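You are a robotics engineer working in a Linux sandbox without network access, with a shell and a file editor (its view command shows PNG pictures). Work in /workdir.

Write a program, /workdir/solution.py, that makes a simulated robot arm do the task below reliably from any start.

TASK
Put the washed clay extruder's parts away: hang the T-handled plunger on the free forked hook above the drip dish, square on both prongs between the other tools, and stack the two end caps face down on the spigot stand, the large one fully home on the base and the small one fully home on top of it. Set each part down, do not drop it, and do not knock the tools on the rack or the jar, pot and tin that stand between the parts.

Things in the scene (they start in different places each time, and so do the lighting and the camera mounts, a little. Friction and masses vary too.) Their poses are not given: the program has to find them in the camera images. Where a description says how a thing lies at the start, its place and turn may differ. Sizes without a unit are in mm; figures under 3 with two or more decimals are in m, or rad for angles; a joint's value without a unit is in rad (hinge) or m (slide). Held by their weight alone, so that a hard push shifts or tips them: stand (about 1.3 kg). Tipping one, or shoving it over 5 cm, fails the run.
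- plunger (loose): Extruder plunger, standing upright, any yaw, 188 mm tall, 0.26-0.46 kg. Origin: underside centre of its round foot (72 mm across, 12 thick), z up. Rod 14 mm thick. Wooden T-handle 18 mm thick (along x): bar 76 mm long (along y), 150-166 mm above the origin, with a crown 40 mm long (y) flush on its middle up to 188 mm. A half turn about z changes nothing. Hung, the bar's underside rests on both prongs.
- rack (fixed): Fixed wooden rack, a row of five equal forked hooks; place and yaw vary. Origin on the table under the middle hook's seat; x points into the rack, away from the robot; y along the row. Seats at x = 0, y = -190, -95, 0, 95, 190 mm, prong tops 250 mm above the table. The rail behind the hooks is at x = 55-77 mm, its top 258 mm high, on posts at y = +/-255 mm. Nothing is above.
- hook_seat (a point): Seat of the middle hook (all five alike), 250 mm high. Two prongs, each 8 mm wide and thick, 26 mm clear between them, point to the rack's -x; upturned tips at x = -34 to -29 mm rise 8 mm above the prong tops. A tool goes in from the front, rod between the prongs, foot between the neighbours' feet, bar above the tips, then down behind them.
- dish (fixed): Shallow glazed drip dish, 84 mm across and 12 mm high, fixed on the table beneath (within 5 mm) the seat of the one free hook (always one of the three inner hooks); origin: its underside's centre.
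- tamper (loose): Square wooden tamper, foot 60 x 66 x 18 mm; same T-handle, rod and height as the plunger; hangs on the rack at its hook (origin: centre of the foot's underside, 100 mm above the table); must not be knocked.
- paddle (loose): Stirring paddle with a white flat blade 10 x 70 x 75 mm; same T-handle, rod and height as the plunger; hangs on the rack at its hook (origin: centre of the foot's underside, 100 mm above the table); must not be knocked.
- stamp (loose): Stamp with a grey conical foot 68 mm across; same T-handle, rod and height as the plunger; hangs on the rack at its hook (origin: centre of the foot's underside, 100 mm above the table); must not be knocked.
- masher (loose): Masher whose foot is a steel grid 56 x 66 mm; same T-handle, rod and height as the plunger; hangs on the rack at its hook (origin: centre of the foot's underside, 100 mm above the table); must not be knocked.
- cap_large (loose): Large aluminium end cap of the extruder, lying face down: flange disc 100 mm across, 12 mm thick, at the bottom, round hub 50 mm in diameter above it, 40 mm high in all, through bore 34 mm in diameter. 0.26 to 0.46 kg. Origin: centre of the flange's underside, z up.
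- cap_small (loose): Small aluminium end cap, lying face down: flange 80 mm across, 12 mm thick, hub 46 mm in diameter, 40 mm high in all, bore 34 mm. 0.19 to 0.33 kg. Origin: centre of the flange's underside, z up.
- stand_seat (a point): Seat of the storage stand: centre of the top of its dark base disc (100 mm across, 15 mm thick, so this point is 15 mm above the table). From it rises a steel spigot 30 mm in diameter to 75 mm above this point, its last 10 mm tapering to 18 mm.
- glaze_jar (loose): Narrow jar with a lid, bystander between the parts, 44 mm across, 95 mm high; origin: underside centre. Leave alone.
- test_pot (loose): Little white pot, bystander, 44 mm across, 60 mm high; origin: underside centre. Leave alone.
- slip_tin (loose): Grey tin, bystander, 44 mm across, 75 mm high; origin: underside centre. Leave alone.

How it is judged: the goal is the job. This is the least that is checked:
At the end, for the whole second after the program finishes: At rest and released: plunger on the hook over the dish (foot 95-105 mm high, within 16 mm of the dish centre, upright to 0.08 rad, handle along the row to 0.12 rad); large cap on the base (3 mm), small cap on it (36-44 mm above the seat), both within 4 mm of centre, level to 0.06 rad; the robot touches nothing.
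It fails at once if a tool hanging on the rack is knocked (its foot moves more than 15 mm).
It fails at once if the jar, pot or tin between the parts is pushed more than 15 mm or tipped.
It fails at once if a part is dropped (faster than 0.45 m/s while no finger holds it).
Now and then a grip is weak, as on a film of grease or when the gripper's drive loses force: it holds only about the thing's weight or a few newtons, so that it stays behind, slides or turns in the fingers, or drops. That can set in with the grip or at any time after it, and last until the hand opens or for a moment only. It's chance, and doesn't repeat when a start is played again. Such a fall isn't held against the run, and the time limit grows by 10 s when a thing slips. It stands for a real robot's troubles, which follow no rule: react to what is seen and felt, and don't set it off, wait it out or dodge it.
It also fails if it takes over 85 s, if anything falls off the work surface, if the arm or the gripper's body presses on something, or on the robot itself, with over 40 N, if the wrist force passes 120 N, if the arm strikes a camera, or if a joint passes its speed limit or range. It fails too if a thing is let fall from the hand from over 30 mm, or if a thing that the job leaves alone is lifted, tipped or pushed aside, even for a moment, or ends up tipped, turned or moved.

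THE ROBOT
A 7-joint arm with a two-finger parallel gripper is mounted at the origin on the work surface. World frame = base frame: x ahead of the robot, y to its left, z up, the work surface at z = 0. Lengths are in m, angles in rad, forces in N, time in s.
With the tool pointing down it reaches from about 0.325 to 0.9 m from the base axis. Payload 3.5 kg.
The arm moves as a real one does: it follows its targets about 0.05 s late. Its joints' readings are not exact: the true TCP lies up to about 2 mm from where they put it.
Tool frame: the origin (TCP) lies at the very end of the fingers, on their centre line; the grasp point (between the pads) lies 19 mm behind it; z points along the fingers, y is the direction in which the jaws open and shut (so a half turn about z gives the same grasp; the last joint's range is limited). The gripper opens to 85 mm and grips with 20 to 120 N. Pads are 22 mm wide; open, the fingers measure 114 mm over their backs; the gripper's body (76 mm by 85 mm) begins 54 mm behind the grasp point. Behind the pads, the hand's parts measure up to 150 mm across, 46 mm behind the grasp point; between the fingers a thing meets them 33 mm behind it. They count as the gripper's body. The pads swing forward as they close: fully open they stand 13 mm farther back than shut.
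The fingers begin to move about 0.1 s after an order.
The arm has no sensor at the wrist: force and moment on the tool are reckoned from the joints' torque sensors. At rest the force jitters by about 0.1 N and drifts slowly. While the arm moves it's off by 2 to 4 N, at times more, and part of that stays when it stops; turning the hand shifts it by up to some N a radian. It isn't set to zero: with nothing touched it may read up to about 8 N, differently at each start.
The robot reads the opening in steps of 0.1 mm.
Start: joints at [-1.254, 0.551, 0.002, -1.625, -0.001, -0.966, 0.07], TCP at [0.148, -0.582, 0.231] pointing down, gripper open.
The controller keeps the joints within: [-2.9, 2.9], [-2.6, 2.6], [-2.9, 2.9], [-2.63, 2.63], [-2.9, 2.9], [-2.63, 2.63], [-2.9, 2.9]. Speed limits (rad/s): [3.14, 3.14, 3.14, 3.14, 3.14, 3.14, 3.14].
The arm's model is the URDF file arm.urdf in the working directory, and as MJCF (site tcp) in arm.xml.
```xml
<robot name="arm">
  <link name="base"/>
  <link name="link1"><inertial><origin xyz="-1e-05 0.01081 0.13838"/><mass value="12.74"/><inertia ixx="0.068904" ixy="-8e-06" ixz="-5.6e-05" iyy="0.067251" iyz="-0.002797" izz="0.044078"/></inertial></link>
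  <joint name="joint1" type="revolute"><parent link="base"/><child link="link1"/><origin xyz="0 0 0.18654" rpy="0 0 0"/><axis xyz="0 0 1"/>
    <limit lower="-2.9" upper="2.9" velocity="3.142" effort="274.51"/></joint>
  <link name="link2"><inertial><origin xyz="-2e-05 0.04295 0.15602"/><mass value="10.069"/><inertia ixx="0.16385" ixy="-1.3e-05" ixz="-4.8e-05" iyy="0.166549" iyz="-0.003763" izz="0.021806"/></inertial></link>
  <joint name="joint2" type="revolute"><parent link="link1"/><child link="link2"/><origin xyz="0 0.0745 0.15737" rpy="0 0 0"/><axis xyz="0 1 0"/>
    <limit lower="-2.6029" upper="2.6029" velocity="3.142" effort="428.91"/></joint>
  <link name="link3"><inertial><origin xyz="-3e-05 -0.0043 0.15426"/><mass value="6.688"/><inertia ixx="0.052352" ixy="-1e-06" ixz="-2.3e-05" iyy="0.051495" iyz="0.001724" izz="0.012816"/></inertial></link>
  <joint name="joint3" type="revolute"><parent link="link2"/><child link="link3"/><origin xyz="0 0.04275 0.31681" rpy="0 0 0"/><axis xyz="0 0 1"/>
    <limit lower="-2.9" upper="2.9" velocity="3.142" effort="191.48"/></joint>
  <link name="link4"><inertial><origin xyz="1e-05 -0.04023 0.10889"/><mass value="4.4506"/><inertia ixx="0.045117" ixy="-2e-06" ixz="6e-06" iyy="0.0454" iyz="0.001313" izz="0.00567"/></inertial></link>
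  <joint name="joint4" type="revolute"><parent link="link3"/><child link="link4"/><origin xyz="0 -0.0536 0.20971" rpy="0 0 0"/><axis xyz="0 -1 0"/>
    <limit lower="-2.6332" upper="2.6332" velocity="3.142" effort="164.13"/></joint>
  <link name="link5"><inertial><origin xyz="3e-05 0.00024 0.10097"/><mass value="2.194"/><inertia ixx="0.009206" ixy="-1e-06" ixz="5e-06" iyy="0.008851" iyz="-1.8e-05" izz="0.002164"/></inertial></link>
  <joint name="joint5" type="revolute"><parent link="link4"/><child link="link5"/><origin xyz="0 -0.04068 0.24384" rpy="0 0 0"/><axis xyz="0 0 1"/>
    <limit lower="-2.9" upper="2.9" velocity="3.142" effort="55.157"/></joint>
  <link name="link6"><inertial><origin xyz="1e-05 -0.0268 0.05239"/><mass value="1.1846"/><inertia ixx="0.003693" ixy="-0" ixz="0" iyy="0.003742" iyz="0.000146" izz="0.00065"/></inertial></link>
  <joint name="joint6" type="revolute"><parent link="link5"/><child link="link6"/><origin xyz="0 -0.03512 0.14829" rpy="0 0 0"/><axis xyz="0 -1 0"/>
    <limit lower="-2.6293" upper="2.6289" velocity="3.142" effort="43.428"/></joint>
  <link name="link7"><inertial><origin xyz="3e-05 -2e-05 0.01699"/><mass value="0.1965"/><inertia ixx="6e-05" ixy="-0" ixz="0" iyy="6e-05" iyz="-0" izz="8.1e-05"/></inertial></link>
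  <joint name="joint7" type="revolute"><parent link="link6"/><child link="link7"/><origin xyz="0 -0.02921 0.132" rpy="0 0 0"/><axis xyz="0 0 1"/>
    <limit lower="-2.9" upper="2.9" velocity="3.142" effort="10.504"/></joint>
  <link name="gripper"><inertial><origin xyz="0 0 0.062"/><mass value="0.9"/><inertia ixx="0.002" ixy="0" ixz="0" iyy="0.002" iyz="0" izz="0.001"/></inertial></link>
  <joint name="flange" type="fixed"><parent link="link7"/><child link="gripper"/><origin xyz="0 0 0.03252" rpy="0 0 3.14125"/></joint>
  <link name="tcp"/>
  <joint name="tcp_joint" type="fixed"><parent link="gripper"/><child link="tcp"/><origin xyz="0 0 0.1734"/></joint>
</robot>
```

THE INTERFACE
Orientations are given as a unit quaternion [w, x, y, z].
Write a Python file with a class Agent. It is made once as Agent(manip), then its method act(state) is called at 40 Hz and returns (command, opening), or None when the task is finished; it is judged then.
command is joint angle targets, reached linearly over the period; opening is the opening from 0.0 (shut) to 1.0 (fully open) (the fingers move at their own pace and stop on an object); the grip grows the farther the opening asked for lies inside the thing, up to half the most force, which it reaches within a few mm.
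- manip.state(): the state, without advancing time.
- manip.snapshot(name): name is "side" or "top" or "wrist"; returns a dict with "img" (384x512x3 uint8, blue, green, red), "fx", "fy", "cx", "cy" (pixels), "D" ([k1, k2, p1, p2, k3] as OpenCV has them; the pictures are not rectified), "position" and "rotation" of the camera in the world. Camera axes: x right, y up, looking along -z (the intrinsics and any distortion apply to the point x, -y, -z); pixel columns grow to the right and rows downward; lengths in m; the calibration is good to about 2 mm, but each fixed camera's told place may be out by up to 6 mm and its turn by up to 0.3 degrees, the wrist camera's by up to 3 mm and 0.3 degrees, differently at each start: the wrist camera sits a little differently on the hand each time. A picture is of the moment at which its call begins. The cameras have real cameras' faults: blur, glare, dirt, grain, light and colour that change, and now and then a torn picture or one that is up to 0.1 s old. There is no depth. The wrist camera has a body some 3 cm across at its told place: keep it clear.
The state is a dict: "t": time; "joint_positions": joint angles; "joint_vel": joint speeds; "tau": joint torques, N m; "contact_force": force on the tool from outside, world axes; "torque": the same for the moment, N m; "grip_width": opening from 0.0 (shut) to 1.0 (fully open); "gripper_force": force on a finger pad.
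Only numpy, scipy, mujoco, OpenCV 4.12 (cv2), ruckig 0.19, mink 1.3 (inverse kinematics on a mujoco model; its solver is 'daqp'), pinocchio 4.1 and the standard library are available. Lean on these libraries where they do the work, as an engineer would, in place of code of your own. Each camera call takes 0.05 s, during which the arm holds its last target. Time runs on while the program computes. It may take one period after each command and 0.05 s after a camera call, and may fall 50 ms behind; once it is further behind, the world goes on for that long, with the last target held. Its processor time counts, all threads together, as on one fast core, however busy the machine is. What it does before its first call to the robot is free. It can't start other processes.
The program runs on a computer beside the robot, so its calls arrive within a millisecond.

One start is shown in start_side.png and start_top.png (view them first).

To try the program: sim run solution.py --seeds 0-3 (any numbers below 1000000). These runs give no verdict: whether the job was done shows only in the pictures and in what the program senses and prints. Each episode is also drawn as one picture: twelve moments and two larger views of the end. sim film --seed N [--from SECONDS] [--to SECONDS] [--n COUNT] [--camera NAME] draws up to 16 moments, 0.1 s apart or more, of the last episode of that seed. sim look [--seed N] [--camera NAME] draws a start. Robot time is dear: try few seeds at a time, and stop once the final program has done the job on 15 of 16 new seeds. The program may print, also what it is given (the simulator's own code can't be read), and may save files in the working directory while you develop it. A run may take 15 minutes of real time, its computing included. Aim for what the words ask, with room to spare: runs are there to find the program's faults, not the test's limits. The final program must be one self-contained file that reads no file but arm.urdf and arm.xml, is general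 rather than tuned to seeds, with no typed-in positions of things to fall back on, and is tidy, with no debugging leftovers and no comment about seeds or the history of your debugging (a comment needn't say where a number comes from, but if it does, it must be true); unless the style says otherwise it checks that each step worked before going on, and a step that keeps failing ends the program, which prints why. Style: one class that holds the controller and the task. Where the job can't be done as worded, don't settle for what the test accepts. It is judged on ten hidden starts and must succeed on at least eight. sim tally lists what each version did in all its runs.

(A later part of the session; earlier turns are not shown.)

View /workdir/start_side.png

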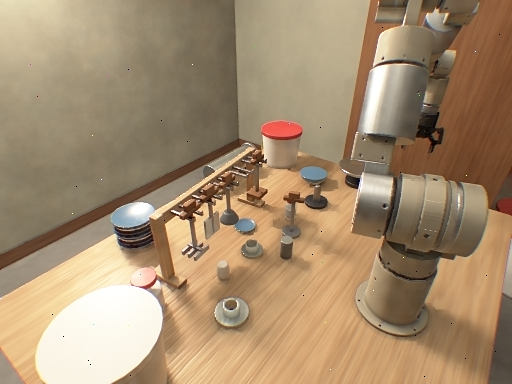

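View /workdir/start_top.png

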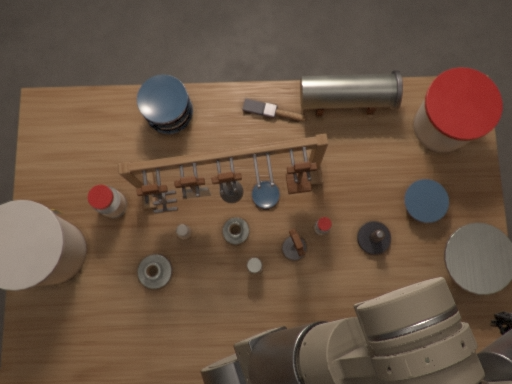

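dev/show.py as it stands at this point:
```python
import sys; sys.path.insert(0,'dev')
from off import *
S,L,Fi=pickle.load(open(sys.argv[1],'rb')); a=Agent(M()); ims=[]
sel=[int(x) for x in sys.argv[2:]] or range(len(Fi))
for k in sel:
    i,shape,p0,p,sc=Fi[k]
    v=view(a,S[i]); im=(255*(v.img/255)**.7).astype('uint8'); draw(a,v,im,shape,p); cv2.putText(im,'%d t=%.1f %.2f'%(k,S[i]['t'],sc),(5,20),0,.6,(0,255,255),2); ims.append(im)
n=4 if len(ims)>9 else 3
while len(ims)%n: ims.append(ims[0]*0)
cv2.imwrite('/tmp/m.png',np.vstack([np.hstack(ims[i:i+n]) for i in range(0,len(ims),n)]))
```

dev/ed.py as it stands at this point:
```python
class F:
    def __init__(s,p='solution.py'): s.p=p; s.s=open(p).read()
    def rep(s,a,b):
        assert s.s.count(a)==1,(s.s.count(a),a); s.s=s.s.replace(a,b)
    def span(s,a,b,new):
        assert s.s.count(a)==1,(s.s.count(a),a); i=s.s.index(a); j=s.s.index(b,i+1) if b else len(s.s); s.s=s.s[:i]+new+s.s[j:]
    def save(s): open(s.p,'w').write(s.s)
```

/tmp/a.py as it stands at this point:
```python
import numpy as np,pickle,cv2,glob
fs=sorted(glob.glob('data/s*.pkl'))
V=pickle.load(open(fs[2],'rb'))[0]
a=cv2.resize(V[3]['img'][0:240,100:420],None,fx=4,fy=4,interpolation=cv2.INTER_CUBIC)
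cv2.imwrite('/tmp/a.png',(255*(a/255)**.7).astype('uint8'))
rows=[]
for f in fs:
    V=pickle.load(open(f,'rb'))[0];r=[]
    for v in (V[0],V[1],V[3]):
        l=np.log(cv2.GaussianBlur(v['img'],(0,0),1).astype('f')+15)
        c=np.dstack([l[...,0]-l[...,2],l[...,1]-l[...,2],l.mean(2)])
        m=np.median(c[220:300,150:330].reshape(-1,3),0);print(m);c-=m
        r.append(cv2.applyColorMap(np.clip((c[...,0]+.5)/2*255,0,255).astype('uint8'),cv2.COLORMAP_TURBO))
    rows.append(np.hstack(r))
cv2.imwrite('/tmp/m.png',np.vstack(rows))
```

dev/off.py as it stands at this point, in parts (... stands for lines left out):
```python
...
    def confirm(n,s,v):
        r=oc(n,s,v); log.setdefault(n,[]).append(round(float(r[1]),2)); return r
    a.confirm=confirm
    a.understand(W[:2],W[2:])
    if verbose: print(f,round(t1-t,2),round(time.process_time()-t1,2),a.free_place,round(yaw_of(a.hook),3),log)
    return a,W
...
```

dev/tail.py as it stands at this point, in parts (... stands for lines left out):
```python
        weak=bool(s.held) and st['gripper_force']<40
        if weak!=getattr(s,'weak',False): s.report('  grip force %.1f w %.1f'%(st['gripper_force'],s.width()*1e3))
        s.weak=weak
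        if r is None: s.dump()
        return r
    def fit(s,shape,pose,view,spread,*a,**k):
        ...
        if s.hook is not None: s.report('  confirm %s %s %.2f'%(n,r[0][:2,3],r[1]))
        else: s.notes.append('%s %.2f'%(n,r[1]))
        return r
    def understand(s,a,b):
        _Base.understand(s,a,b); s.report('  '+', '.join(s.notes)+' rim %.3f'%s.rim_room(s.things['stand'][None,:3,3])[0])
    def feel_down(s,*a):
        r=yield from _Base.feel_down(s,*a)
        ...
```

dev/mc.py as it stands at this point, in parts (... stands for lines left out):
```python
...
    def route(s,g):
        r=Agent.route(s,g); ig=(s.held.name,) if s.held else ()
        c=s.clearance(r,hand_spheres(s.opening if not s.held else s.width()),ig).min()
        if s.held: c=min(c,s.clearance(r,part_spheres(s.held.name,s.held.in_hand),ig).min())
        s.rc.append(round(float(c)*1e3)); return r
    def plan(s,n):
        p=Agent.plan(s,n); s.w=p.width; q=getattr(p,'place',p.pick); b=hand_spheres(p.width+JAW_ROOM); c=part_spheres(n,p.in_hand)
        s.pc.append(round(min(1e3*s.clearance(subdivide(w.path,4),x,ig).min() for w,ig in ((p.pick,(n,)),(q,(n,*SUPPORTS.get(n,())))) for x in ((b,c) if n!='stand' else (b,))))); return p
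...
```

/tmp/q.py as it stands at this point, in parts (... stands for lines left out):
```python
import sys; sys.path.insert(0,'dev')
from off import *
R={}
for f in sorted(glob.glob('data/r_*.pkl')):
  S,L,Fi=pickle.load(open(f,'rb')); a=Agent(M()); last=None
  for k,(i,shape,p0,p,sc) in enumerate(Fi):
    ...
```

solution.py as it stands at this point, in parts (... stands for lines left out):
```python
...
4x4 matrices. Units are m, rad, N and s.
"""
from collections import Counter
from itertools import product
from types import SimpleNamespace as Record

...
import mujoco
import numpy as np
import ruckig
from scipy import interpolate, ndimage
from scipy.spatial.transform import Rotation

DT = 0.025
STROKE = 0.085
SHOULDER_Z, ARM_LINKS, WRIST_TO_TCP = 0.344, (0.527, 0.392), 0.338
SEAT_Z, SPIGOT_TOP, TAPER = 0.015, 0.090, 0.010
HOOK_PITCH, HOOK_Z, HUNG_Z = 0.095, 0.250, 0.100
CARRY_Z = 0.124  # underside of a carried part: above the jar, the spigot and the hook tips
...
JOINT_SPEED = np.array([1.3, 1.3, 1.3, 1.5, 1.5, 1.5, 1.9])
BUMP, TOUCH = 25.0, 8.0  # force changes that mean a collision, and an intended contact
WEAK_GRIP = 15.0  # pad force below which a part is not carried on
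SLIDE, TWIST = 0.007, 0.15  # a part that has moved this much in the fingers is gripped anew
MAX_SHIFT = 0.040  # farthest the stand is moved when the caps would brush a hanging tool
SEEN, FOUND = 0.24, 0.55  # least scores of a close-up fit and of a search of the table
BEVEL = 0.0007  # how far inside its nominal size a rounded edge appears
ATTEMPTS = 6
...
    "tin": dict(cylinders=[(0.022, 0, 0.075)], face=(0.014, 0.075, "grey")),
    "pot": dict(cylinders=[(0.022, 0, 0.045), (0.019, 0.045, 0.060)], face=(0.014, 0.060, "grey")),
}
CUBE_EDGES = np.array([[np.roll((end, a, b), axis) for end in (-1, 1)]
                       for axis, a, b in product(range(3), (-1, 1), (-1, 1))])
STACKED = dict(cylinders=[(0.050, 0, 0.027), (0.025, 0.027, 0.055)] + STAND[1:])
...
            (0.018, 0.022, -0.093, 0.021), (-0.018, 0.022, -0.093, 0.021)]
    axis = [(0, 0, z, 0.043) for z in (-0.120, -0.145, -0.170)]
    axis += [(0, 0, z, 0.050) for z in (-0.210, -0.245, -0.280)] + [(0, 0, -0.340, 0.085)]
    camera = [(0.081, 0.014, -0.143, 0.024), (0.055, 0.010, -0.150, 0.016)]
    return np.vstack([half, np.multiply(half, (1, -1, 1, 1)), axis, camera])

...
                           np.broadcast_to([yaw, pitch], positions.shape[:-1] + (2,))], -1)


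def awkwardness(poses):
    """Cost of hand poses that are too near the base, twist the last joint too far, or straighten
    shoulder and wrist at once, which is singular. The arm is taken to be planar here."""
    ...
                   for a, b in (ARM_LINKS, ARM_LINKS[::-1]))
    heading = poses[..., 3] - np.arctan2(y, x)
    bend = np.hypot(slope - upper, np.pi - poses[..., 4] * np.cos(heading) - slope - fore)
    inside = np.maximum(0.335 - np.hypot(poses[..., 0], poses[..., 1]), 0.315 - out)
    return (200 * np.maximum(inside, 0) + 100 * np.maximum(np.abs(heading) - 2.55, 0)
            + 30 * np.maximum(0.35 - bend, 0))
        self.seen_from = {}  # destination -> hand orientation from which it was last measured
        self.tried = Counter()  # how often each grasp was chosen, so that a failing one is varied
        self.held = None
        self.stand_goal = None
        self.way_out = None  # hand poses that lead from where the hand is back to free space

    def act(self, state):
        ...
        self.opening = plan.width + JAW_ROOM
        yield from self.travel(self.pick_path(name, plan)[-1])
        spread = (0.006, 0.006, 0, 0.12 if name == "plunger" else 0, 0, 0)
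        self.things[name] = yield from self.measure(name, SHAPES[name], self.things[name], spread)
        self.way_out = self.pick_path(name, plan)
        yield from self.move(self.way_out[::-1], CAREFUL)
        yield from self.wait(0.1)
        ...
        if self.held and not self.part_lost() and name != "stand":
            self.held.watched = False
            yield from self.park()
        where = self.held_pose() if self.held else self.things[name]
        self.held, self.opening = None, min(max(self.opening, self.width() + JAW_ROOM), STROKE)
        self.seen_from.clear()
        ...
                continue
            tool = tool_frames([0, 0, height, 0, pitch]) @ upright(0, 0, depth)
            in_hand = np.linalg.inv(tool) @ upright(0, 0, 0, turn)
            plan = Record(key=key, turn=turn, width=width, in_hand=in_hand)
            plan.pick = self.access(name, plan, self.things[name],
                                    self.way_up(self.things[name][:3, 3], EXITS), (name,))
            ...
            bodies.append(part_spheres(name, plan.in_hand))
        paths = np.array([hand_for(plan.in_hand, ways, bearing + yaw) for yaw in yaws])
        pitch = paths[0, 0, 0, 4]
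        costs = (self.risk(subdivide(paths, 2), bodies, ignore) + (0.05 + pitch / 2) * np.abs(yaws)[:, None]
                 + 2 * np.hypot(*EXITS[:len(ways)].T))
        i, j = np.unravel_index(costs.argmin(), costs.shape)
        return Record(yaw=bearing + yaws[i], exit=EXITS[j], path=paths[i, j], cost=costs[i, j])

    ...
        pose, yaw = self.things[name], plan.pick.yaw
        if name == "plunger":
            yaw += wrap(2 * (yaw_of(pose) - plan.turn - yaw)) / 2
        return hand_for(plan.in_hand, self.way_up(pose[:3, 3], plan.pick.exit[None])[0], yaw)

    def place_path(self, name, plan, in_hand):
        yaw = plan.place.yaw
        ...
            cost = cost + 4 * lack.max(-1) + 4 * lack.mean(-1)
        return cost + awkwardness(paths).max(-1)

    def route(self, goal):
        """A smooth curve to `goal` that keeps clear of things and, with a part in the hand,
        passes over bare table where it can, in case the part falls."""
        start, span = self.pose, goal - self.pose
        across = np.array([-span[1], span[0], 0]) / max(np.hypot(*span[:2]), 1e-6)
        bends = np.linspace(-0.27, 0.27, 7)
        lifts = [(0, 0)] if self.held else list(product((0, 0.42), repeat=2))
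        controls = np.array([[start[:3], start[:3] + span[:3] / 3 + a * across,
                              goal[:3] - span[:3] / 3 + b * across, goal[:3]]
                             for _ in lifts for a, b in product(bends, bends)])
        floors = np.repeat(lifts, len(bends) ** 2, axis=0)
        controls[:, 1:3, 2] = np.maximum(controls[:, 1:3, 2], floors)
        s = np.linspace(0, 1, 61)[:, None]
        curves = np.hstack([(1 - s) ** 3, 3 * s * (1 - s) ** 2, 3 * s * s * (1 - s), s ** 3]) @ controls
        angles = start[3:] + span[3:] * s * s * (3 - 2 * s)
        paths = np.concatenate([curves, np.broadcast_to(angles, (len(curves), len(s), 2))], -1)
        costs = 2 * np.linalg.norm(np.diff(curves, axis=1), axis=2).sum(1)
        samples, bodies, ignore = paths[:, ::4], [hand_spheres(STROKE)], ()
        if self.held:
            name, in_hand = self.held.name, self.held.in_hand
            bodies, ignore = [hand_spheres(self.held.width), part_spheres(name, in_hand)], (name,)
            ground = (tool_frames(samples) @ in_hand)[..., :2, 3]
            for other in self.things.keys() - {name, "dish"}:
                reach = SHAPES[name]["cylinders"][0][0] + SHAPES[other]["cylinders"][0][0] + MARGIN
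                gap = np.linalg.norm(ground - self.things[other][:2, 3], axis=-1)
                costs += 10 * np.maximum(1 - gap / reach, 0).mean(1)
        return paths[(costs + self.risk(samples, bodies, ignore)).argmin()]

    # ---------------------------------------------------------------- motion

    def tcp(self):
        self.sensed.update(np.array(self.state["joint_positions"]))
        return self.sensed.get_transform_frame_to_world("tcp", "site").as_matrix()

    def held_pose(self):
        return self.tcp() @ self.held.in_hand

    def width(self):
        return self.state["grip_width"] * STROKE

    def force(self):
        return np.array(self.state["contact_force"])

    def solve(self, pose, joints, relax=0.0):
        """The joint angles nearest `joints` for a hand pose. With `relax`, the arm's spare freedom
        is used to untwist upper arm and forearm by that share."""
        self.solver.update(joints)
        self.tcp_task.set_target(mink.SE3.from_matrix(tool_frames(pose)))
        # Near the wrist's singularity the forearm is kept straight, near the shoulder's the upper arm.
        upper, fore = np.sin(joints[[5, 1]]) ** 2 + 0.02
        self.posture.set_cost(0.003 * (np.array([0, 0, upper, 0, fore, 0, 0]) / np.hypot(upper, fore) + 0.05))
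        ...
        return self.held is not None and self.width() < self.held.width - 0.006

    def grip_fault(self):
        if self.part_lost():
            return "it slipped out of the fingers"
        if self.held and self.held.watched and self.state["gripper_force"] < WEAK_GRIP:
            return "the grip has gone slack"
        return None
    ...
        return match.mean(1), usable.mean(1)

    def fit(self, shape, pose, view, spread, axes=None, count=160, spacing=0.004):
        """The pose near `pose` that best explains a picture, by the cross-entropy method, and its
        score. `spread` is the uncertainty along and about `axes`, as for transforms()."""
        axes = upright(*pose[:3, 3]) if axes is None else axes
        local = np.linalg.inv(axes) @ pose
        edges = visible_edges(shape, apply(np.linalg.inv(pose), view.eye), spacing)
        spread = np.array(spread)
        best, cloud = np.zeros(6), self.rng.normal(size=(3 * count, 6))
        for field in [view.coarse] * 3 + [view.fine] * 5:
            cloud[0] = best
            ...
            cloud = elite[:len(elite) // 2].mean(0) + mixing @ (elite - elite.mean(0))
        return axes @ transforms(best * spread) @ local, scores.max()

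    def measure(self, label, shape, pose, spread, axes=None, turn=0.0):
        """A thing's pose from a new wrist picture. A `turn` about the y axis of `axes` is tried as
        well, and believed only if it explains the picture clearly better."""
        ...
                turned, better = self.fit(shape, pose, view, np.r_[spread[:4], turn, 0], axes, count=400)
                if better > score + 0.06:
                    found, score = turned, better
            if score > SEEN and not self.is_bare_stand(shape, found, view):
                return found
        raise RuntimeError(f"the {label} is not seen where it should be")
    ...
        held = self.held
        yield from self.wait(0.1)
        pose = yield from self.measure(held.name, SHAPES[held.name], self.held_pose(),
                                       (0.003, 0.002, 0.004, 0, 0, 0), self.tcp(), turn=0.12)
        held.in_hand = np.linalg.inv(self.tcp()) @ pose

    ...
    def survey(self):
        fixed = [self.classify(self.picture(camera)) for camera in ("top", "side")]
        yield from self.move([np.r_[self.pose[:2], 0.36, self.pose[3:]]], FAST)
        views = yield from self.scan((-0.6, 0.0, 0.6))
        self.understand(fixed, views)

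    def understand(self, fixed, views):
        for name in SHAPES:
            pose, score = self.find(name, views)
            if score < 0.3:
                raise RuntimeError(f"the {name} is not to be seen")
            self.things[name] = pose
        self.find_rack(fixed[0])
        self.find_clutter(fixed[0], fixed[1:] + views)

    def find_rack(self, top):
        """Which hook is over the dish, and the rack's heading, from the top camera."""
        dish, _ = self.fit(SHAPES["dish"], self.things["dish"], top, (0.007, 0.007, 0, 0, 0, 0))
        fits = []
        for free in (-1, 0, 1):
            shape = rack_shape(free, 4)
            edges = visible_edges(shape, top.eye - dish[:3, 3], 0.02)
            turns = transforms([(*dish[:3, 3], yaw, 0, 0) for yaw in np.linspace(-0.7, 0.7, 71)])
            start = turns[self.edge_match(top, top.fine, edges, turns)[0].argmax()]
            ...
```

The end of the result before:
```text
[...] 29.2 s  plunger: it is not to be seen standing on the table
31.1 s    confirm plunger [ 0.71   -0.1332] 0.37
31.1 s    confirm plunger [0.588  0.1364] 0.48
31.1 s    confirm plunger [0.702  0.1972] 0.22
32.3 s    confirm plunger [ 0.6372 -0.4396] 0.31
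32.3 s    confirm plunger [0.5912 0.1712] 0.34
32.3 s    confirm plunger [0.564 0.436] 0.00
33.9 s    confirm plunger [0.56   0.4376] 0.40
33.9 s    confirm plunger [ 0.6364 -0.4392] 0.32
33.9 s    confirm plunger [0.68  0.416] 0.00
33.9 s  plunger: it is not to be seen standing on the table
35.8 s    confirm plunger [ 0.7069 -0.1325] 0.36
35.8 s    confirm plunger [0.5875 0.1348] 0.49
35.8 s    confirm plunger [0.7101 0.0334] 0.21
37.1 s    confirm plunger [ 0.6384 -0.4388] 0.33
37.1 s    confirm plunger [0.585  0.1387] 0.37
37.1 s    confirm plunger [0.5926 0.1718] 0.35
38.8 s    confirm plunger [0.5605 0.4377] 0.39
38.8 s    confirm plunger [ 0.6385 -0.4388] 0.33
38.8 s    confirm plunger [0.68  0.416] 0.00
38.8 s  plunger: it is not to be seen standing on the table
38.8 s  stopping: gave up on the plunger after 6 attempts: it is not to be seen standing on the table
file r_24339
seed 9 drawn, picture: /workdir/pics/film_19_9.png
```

View /workdir/pics/film_18_7.png

View /workdir/pics/film_19_9.png

```bash
cd /workdir; grep -m1 -A14 'seed 7: stopped' /tmp/last.txt | head -0; sim film --seed 7 --from 9 --to 13.5 --n 12 --camera wrist; python3 dev/show.py data/r_24339.pkl
```

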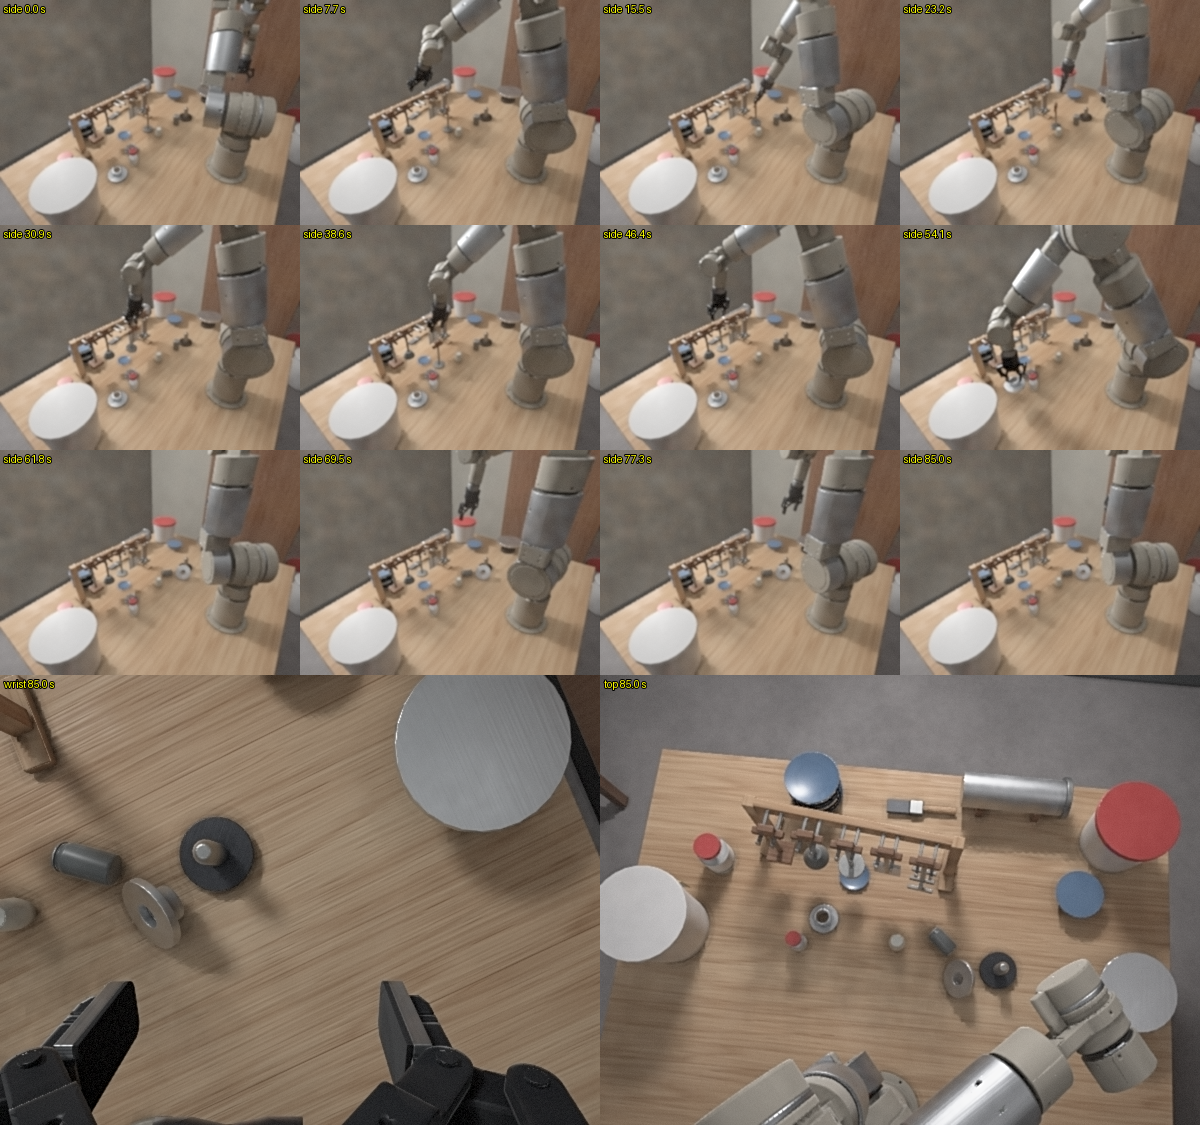

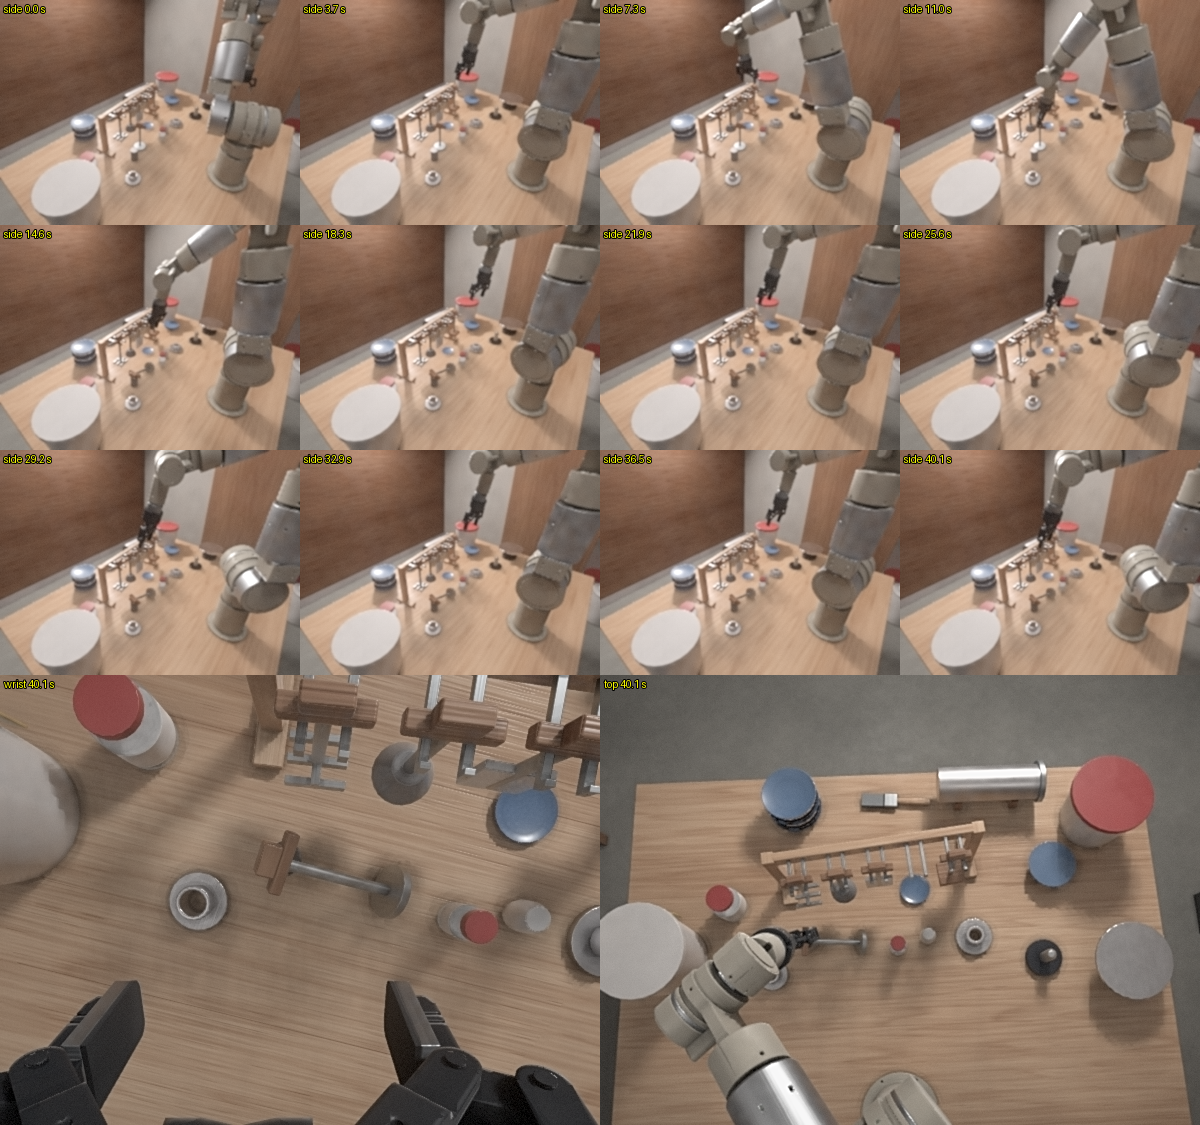

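```text
picture: /workdir/pics/part_0_7.png
```

```bash
cd /workdir; sim film --seed 9 --from 13.6 --to 14.8 --n 12 --camera wrist
```

View /workdir/pics/part_0_7.png

```text
picture: /workdir/pics/part_1_9.png
```

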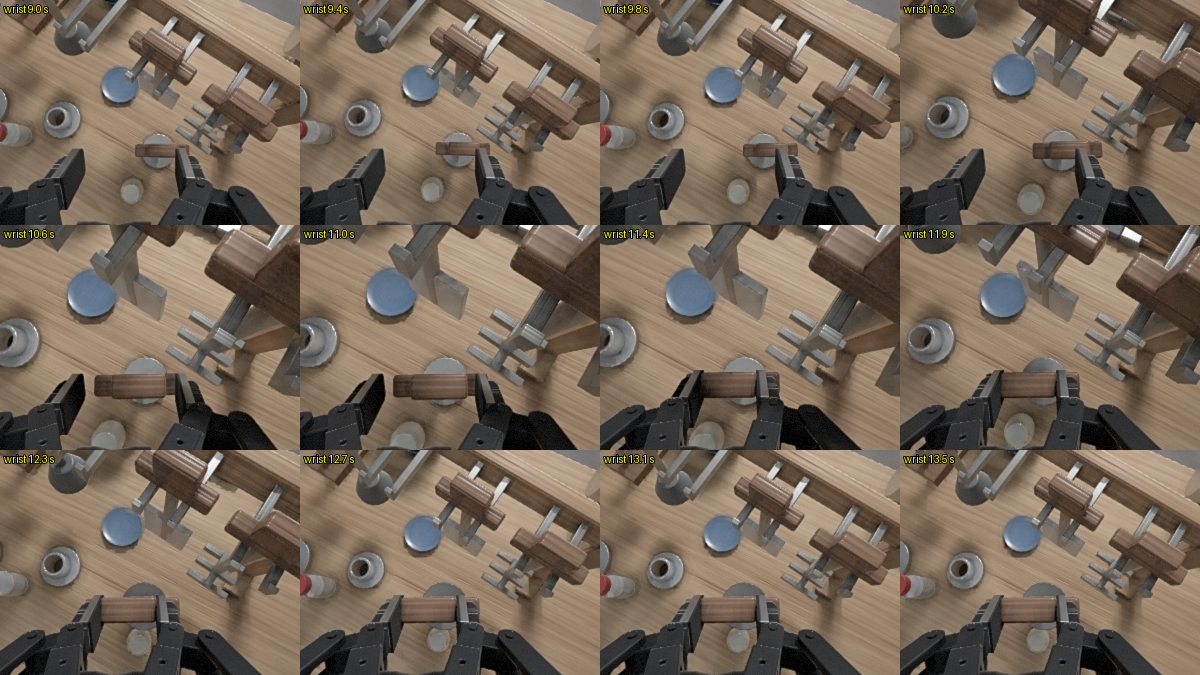

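View /workdir/pics/part_1_9.png

```bash
cd /workdir; sim film --seed 9 --from 13.6 --to 14.7 --n 12 --camera top
```

View /workdir/pics/part_2_9.png

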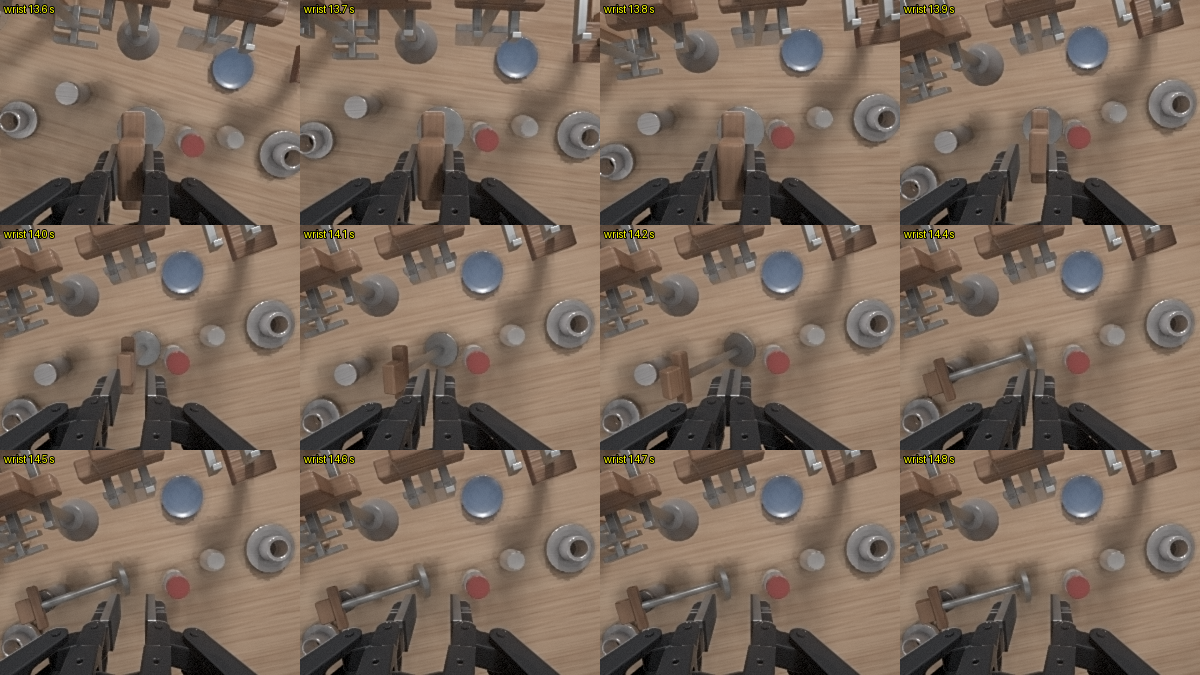

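```text
picture: /workdir/pics/part_2_9.png
```

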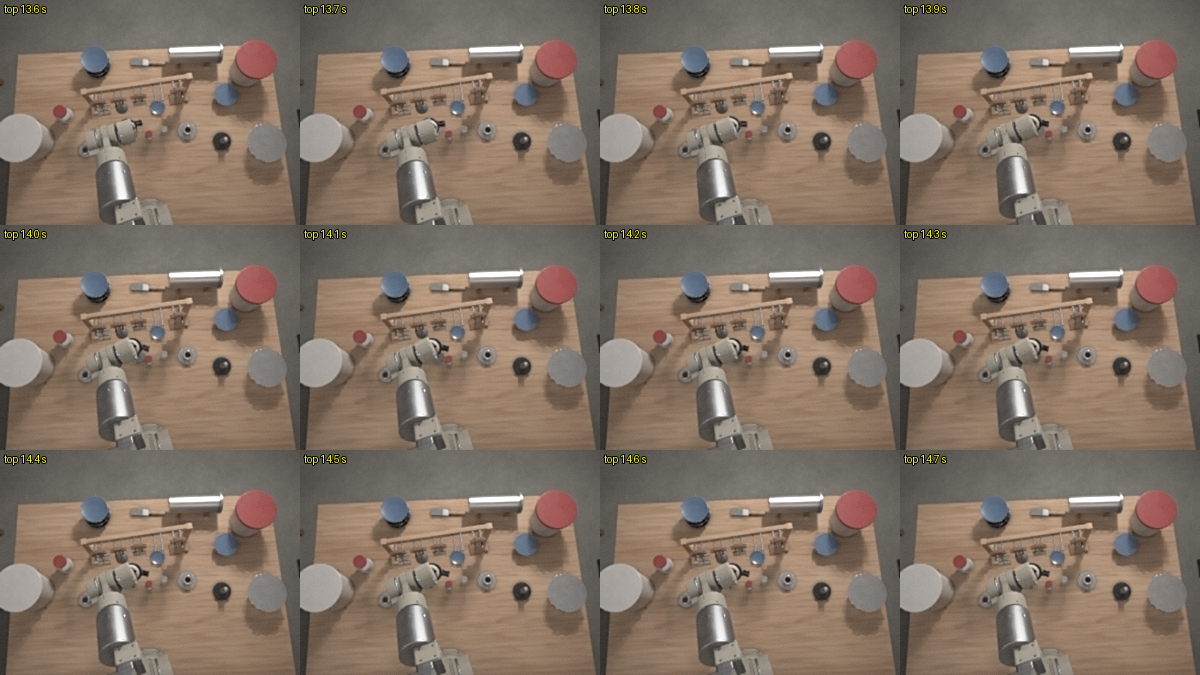

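```bash
cd /workdir; export OMP_NUM_THREADS=1; python3 - <<'E'
import sys; sys.path.insert(0,'dev')
from ed import F
f=F()
f.span("    def route(self, goal):","    # ---------------------------------------------------------------- motion",'''    def route(self, goal):
        """A smooth curve to `goal` that keeps clear of things and, with a part in the hand,
        passes over bare table where it can, so that a falling part hits nothing."""
        start, span = self.pose, goal - self.pose
        across = np.array([-span[1], span[0], 0]) / max(np.hypot(*span[:2]), 1e-6)
        bodies, ignore, rise = [hand_spheres(STROKE)], (), 0.15
        if self.held:
            ignore, rise = (self.held.name,), 0.0
            bodies = [hand_spheres(self.held.width), part_spheres(self.held.name, self.held.in_hand)]

        def curves(bends, count):
            s = np.linspace(0, 1, count)[:, None]
            blend = stats.binom.pmf(np.arange(1, 5), 5, s)
            sideways, upward = 0.12 * bends[:, :4] @ blend.T, rise * np.abs(bends[:, 4:]) @ blend.T
            paths = np.tile(start + span * np.hstack([s] * 3 + [s * s * (3 - 2 * s)] * 2), (len(bends), 1, 1))
            paths[..., :3] += sideways[..., None] * across + upward[..., None] * (0, 0, 1)
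            return paths

        def merit(bends):
            paths = curves(bends, 21)
            steps = np.linalg.norm(np.diff(paths[..., :3], axis=1), axis=2)
            rate = 2 + 15 * self.overflight((paths[:, 1:] + paths[:, :-1]) / 2) if self.held else 2
            return -(rate * steps).sum(1) - 3 * self.risk(paths, bodies, ignore)

        return curves(self.maximise([merit] * 5, 8, 60)[0][None], 61)[0]

    def overflight(self, poses):
        """How squarely the held part is over other things at each hand pose."""
        name, amount = self.held.name, 0.0
        ground = (tool_frames(poses) @ self.held.in_hand)[..., :2, 3]
        for other in self.things.keys() - {name}:
            touching = SHAPES[name]["cylinders"][0][0] + SHAPES[other]["cylinders"][0][0]
            gap = np.linalg.norm(ground - self.things[other][:2, 3], axis=-1) - touching
            amount += np.clip(0.7 - gap / 0.04, 0, 1.5) * (1.0 if other in BYSTANDERS else 0.3)
        return amount

    def maximise(self, stages, size, count):
        """The cross-entropy method from a unit normal cloud, one round for each score function."""
        best, cloud = np.zeros(size), self.rng.normal(size=(3 * count, size))
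        for score in stages:
            cloud[0] = best
            scores = score(cloud)
            elite = cloud[np.argsort(-scores)[:max(count // 10, 8)]]
            best = elite[0]
            mixing = self.rng.normal(size=(count, len(elite))) * 1.2 / np.sqrt(len(elite))
            cloud = elite[:len(elite) // 2].mean(0) + mixing @ (elite - elite.mean(0))
        return best, scores.max()

''')
f.rep("from scipy import interpolate, ndimage","from scipy import interpolate, ndimage, stats")
f.rep("CUBE_EDGES = np","BYSTANDERS = (\"jar\", \"tin\", \"pot\")\nCUBE_EDGES = np")
f.span("        spread = np.array(spread)\n","    def measure(self",'''
        def poses(changes):
            return axes @ transforms(changes * spread) @ local

        def agreement(field, changes):
            match, seen = self.edge_match(view, field, edges, poses(changes))
            return match / np.maximum(seen, 0.5)

        stages = [partial(agreement, field) for field in [view.coarse] * 3 + [view.fine] * 5]
        best, score = self.maximise(stages, 6, count)
        return poses(best), score

''')
f.rep("from itertools","from functools import partial\nfrom itertools")
f.rep("explains a picture, by the cross-entropy method, and its\n        score. `spread`","explains a picture, and its score.\n        `spread`")
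f.span("    def measure(self, label","            if score > SEEN",'''    def measure(self, label, shape, pose, spread, axes=None, tilt=None):
        """A thing's pose from a new wrist picture. A `tilt` about the y and x axes is tried as
        well, and believed only if it explains the picture clearly better."""
        for _ in range(3):
            view = yield from self.look()
            found, score = self.fit(shape, pose, view, spread, axes)
            if tilt:
                tilted, better = self.fit(shape, pose, view, spread[:4] + tilt, axes, count=400)
                if better > score + 0.06:
                    found, score = tilted, better
''')
f.rep("self.tcp(), turn=0.12)","self.tcp(), (0.12, 0))")
f.rep('''        self.things[name] = yield from self.measure(name, SHAPES[name], self.things[name], spread)
        self.way_out = self.pick''','''        tilt = (0.1, 0.1) if name in self.fallen else None
        self.things[name] = yield from self.measure(name, SHAPES[name], self.things[name], spread, tilt=tilt)
        self.way_out = self.pick''')
f.rep("        self.stand_goal = None\n","        self.fallen = set()  # parts that were lost from the fingers and may lean on something\n        self.stand_goal = None\n")
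f.rep("        where = self.held_pose() if","        if self.part_lost():\n            self.fallen.add(name)\n        where = self.held_pose() if")
f.rep('''        return hand_for(plan.in_hand, self.way_up(pose[:3, 3], plan.pick.exit[None])[0], yaw)
''','''        # A part that leans on something has its centre raised and its grip off to one side.
        lean = np.r_[plan.height * pose[:2, 2], SHAPES[name]["cylinders"][0][0] * np.sin(tilt_of(pose))]
        return hand_for(plan.in_hand, self.way_up(pose[:3, 3] + lean, plan.pick.exit[None])[0], yaw)
''')
f.rep("width=width, in_hand=in_hand)","width=width, height=height, in_hand=in_hand)")
f.rep("SLIDE, TWIST = 0.007, 0.15","SLIDE, TWIST = 0.008, 0.22")
# visibility
f.rep('''        costs = (self.risk(subdivide(paths, 2), bodies, ignore) + (0.05 + pitch / 2) * np.abs(yaws)[:, None]
                 + 2 * np.hypot(*EXITS[:len(ways)].T))
''','''        hidden = behind_fingers(paths[..., -1, :], ways[0, 0] + (0, 0, plan.height), plan.width + JAW_ROOM)
        costs = (self.risk(subdivide(paths, 2), bodies, ignore) + (0.05 + pitch / 2) * np.abs(yaws)[:, None]
                 + 2 * np.hypot(*EXITS[:len(ways)].T) + 5 * hidden * (len(ways) > 1))
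''')
f.rep("def awkwardness(",'''def behind_fingers(poses, centre, opening, radius=0.04):
    """Roughly what share of a round thing the fingers hide from the wrist camera."""
    ray = apply(np.linalg.inv(tool_frames(poses)), centre) - CAMERA
    scale = -CAMERA[2] / ray[..., 2]
    x, y, size = CAMERA[0] + scale * ray[..., 0], CAMERA[1] + scale * ray[..., 1], 2 * scale * radius
    return np.clip(0.5 + (0.014 - x) / size, 0, 1) * np.clip(0.5 + (np.abs(y) - opening / 2) / size, 0, 1)


def awkwardness(''')
f.rep("camera = [(0.081, 0.014, -0.143, 0.024),","camera = [(*CAMERA, 0.024),")
f.rep("SEAT_Z, SPIGOT_TOP,","CAMERA = (0.081, 0.014, -0.143)  # the wrist camera's nominal place in the tool frame\nSEAT_Z, SPIGOT_TOP,")
f.rep("0.335 - np.hypot(poses","0.33 - np.hypot(poses")
f.span("        views = yield from self.scan((-0.6, 0.0, 0.6))","    def find_rack",'''        views = yield from self.scan((-0.6, 0.0, 0.6))
        if self.find_all(views):
            views += yield from self.scan((0.8, 0.3, -0.3, -0.8))
            if missing := self.find_all(views):
                raise RuntimeError(f"the {missing} is not to be seen")
        self.find_rack(fixed[0])
        self.find_clutter(fixed[0], fixed[1:] + views)

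    def find_all(self, views):
        """Place every thing, the most distinctive first. Returns the name of one that is not found."""
        self.things = {}
        for name in SHAPES:
            pose, score = self.find(name, views)
            if score < FOUND:
                return name
            self.things[name] = pose
        return None

''')
f.rep("SEEN, FOUND = 0.24, 0.55","SEEN, FOUND = 0.24, 0.53")
f.save()
f=F('dev/off.py'); f.rep("a.understand(W[:2],W[2:])","a.find_all(W[2:]); of=a.fit; log['rack']=[]\n    def fit(*x,**k):\n        r=of(*x,**k); log['rack'].append(round(float(r[1]),2)); return r\n    a.fit=fit; a.find_rack(W[0]); a.fit=of; a.find_clutter(W[0],W[1:])"); f.save()
f=F('dev/tail.py'); f.rep("def understand(s,a,b):\n        _Base.understand(s,a,b)","def find_clutter(s,a,b):\n        _Base.find_clutter(s,a,b)")
f.rep("        if r is None: s.dump()","        if r is None or (st['t']>84 and not getattr(s,'dd',0)): s.dump(); s.dd=1")
f.save()
f=F('dev/mc.py'); f.rep("s.rc.append(","if s.held:\n            g=(tool_frames(r)@s.held.in_hand)[:,:2,3]; R=SHAPES[s.held.name]['cylinders'][0][0]+.022; o=np.min([np.linalg.norm(g-s.things[b][:2,3],axis=1) for b in ('jar','tin','pot')],0)<R; d=np.linalg.norm(np.diff(g,axis=0),axis=1); OV.append(((d*o[1:]).sum(),d.sum()))\n        s.rc.append(")
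f.rep("class A(","OV=[];TT=[]\nclass A("); f.s+="    TT.append(t)\nprint('over bystanders',np.mean(OV,0),'time',np.mean(TT))\n"; f.save()
E
for i in 0 1 2 3; do python3 dev/mc.py $((i*25)) $((i*25+25)) > /tmp/mc$i.txt 2>&1 & done; wait; cat /tmp/mc?.txt
python3 - <<'E'
import sys; sys.path.insert(0,'dev')
from off import *
for f in sorted(glob.glob('data/r_*.pkl')):
    a,W=load(f); print('    ',[np.r_[c,r].round(2).tolist() for c,r in a.clutter if c[0]<.75])
E
```

```text
over bystanders [0.003 0.376] time 43.655999999998585
over bystanders [0.003 0.384] time 44.097999999998564
over bystanders [0.009 0.383] time 43.78299999999858
over bystanders [0.011 0.411] time 43.72199999999859
data/r_22982.pkl 0.3 1.95 0 -0.116 {'dish': [1.2], 'stand': [1.12], 'large cap': [0.99], 'small cap': [1.04], 'plunger': [0.91], 'jar': [1.16], 'tin': [1.05], 'pot': [0.87], 'rack': [0.77, 0.13, 0.18, 0.16]}
     [[0.56, 0.42, 0.34, 0.04], [0.61, -0.49, 0.04, 0.07], [0.42, 0.61, 0.22, 0.12], [0.36, -0.61, 0.11, 0.11]]
data/r_23303.pkl 0.38 1.89 0 -0.0 {'dish': [1.07], 'stand': [1.1], 'large cap': [0.92], 'small cap': [1.07, 0.0], 'plunger': [0.8, 0.54], 'jar': [1.15], 'tin': [1.03], 'pot': [0.84], 'rack': [0.71, 0.15, 0.19, 0.15]}
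     [[0.58, 0.44, 0.13, 0.04], [0.53, -0.49, 0.05, 0.07], [0.42, 0.61, 0.22, 0.12], [0.36, -0.6, 0.09, 0.11]]
data/r_23408.pkl 0.25 1.57 1 -0.169 {'dish': [1.16], 'stand': [1.08], 'large cap': [1.07], 'small cap': [0.98], 'plunger': [0.79], 'jar': [1.13], 'tin': [1.08], 'pot': [0.85], 'rack': [0.75, 0.11, 0.14, 0.21]}
     [[0.57, 0.44, 0.13, 0.04], [0.65, -0.44, 0.04, 0.07], [0.42, 0.61, 0.22, 0.12], [0.35, -0.63, 0.07, 0.11]]
data/r_23753.pkl 0.32 1.65 0 0.054 {'dish': [1.19], 'stand': [1.05], 'large cap': [1.1], 'small cap': [0.94], 'plunger': [0.88], 'jar': [1.01], 'tin': [1.06], 'pot': [0.76], 'rack': [0.73, 0.16, 0.2, 0.15]}
     [[0.65, -0.43, 0.28, 0.04], [0.64, 0.43, 0.12, 0.04], [0.57, -0.47, 0.04, 0.07], [0.43, 0.61, 0.21, 0.12], [0.36, -0.62, 0.08, 0.11]]
data/r_24298.pkl 0.27 1.46 -1 -0.096 {'dish': [1.07], 'stand': [0.99], 'large cap': [1.08], 'small cap': [0.99], 'plunger': [0.9], 'jar': [1.12], 'tin': [1.08], 'pot': [0.89], 'rack': [0.7, 0.16, 0.14, 0.1]}
     [[0.66, 0.48, 0.12, 0.05], [0.55, -0.6, 0.04, 0.07], [0.36, -0.61, 0.09, 0.11], [0.42, 0.61, 0.22, 0.12]]
data/r_24339.pkl 0.22 1.42 -1 0.113 {'dish': [1.08], 'stand': [0.7], 'large cap': [0.95], 'small cap': [0.96], 'plunger': [0.83], 'jar': [1.09], 'tin': [0.99], 'pot': [0.75], 'rack': [0.73, 0.2, 0.15, 0.11]}
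     [[0.64, -0.44, 0.03, 0.08], [0.58, 0.47, 0.06, 0.05], [0.44, 0.61, 0.2, 0.12], [0.36, -0.59, 0.15, 0.1]]
data/r_24446.pkl 0.24 1.58 1 -0.163 {'dish': [1.11], 'stand': [1.12], 'large cap': [0.98], 'small cap': [1.0], 'plunger': [0.88], 'jar': [1.1], 'tin': [1.09], 'pot': [0.69], 'rack': [0.77, 0.11, 0.16, 0.22]}
     [[0.65, 0.44, 0.13, 0.05], [0.54, -0.49, 0.04, 0.07], [0.36, -0.62, 0.08, 0.11], [0.43, 0.61, 0.22, 0.13]]
data/r_25749.pkl 0.33 1.97 1 0.041 {'dish': [1.25], 'stand': [1.17], 'large cap': [0.97], 'small cap': [1.02], 'plunger': [0.79], 'jar': [1.13], 'tin': [1.0], 'pot': [0.76], 'rack': [0.72, 0.12, 0.16, 0.2]}
     [[0.6, 0.39, 0.21, 0.04], [0.6, -0.46, 0.05, 0.07], [0.42, 0.61, 0.21, 0.12], [0.37, -0.63, 0.08, 0.11]]
data/r_26487.pkl 0.3 1.77 0 -0.162 {'dish': [1.16], 'stand': [1.12], 'large cap': [1.09], 'small cap': [1.0], 'plunger': [0.86], 'jar': [1.14], 'tin': [1.02], 'pot': [0.83], 'rack': [0.76, 0.18, 0.23, 0.18]}
     [[0.61, -0.48, 0.03, 0.07], [0.65, 0.36, 0.26, 0.04], [0.43, 0.62, 0.21, 0.12]]
data/r_26498.pkl 0.49 1.43 0 0.11 {'dish': [1.22], 'stand': [1.08], 'large cap': [1.06], 'small cap': [0.94, 0.47], 'plunger': [0.94], 'jar': [1.08], 'tin': [1.01], 'pot': [0.79], 'rack': [0.74, 0.16, 0.2, 0.16]}
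     [[0.58, -0.49, 0.05, 0.07], [0.42, 0.6, 0.22, 0.12], [0.4, 0.18, 0.15, 0.04], [0.36, -0.62, 0.08, 0.11]]
data/r_26660.pkl 0.3 1.66 -1 -0.169 {'dish': [1.25], 'stand': [1.03], 'large cap': [1.11], 'small cap': [1.04], 'plunger': [0.9, 0.0], 'jar': [1.14], 'tin': [1.14], 'pot': [0.95], 'rack': [0.76, 0.2, 0.16, 0.12]}
     [[0.62, -0.43, 0.05, 0.07], [0.6, 0.45, 0.14, 0.04], [0.42, 0.61, 0.22, 0.12], [0.37, -0.61, 0.09, 0.11], [0.21, -0.55, 0.31, 0.03]]
data/r_27015.pkl 0.23 1.91 1 -0.041 {'dish': [1.22], 'stand': [0.95], 'large cap': [1.01], 'small cap': [0.97], 'plunger': [0.82], 'jar': [1.05], 'tin': [0.88], 'pot': [0.77], 'rack': [0.76, 0.12, 0.17, 0.21]}
     [[0.68, 0.42, 0.12, 0.05], [0.57, -0.5, 0.05, 0.07], [0.42, 0.6, 0.22, 0.12], [0.42, -0.17, 0.23, 0.04], [0.36, -0.63, 0.08, 0.11]]
```

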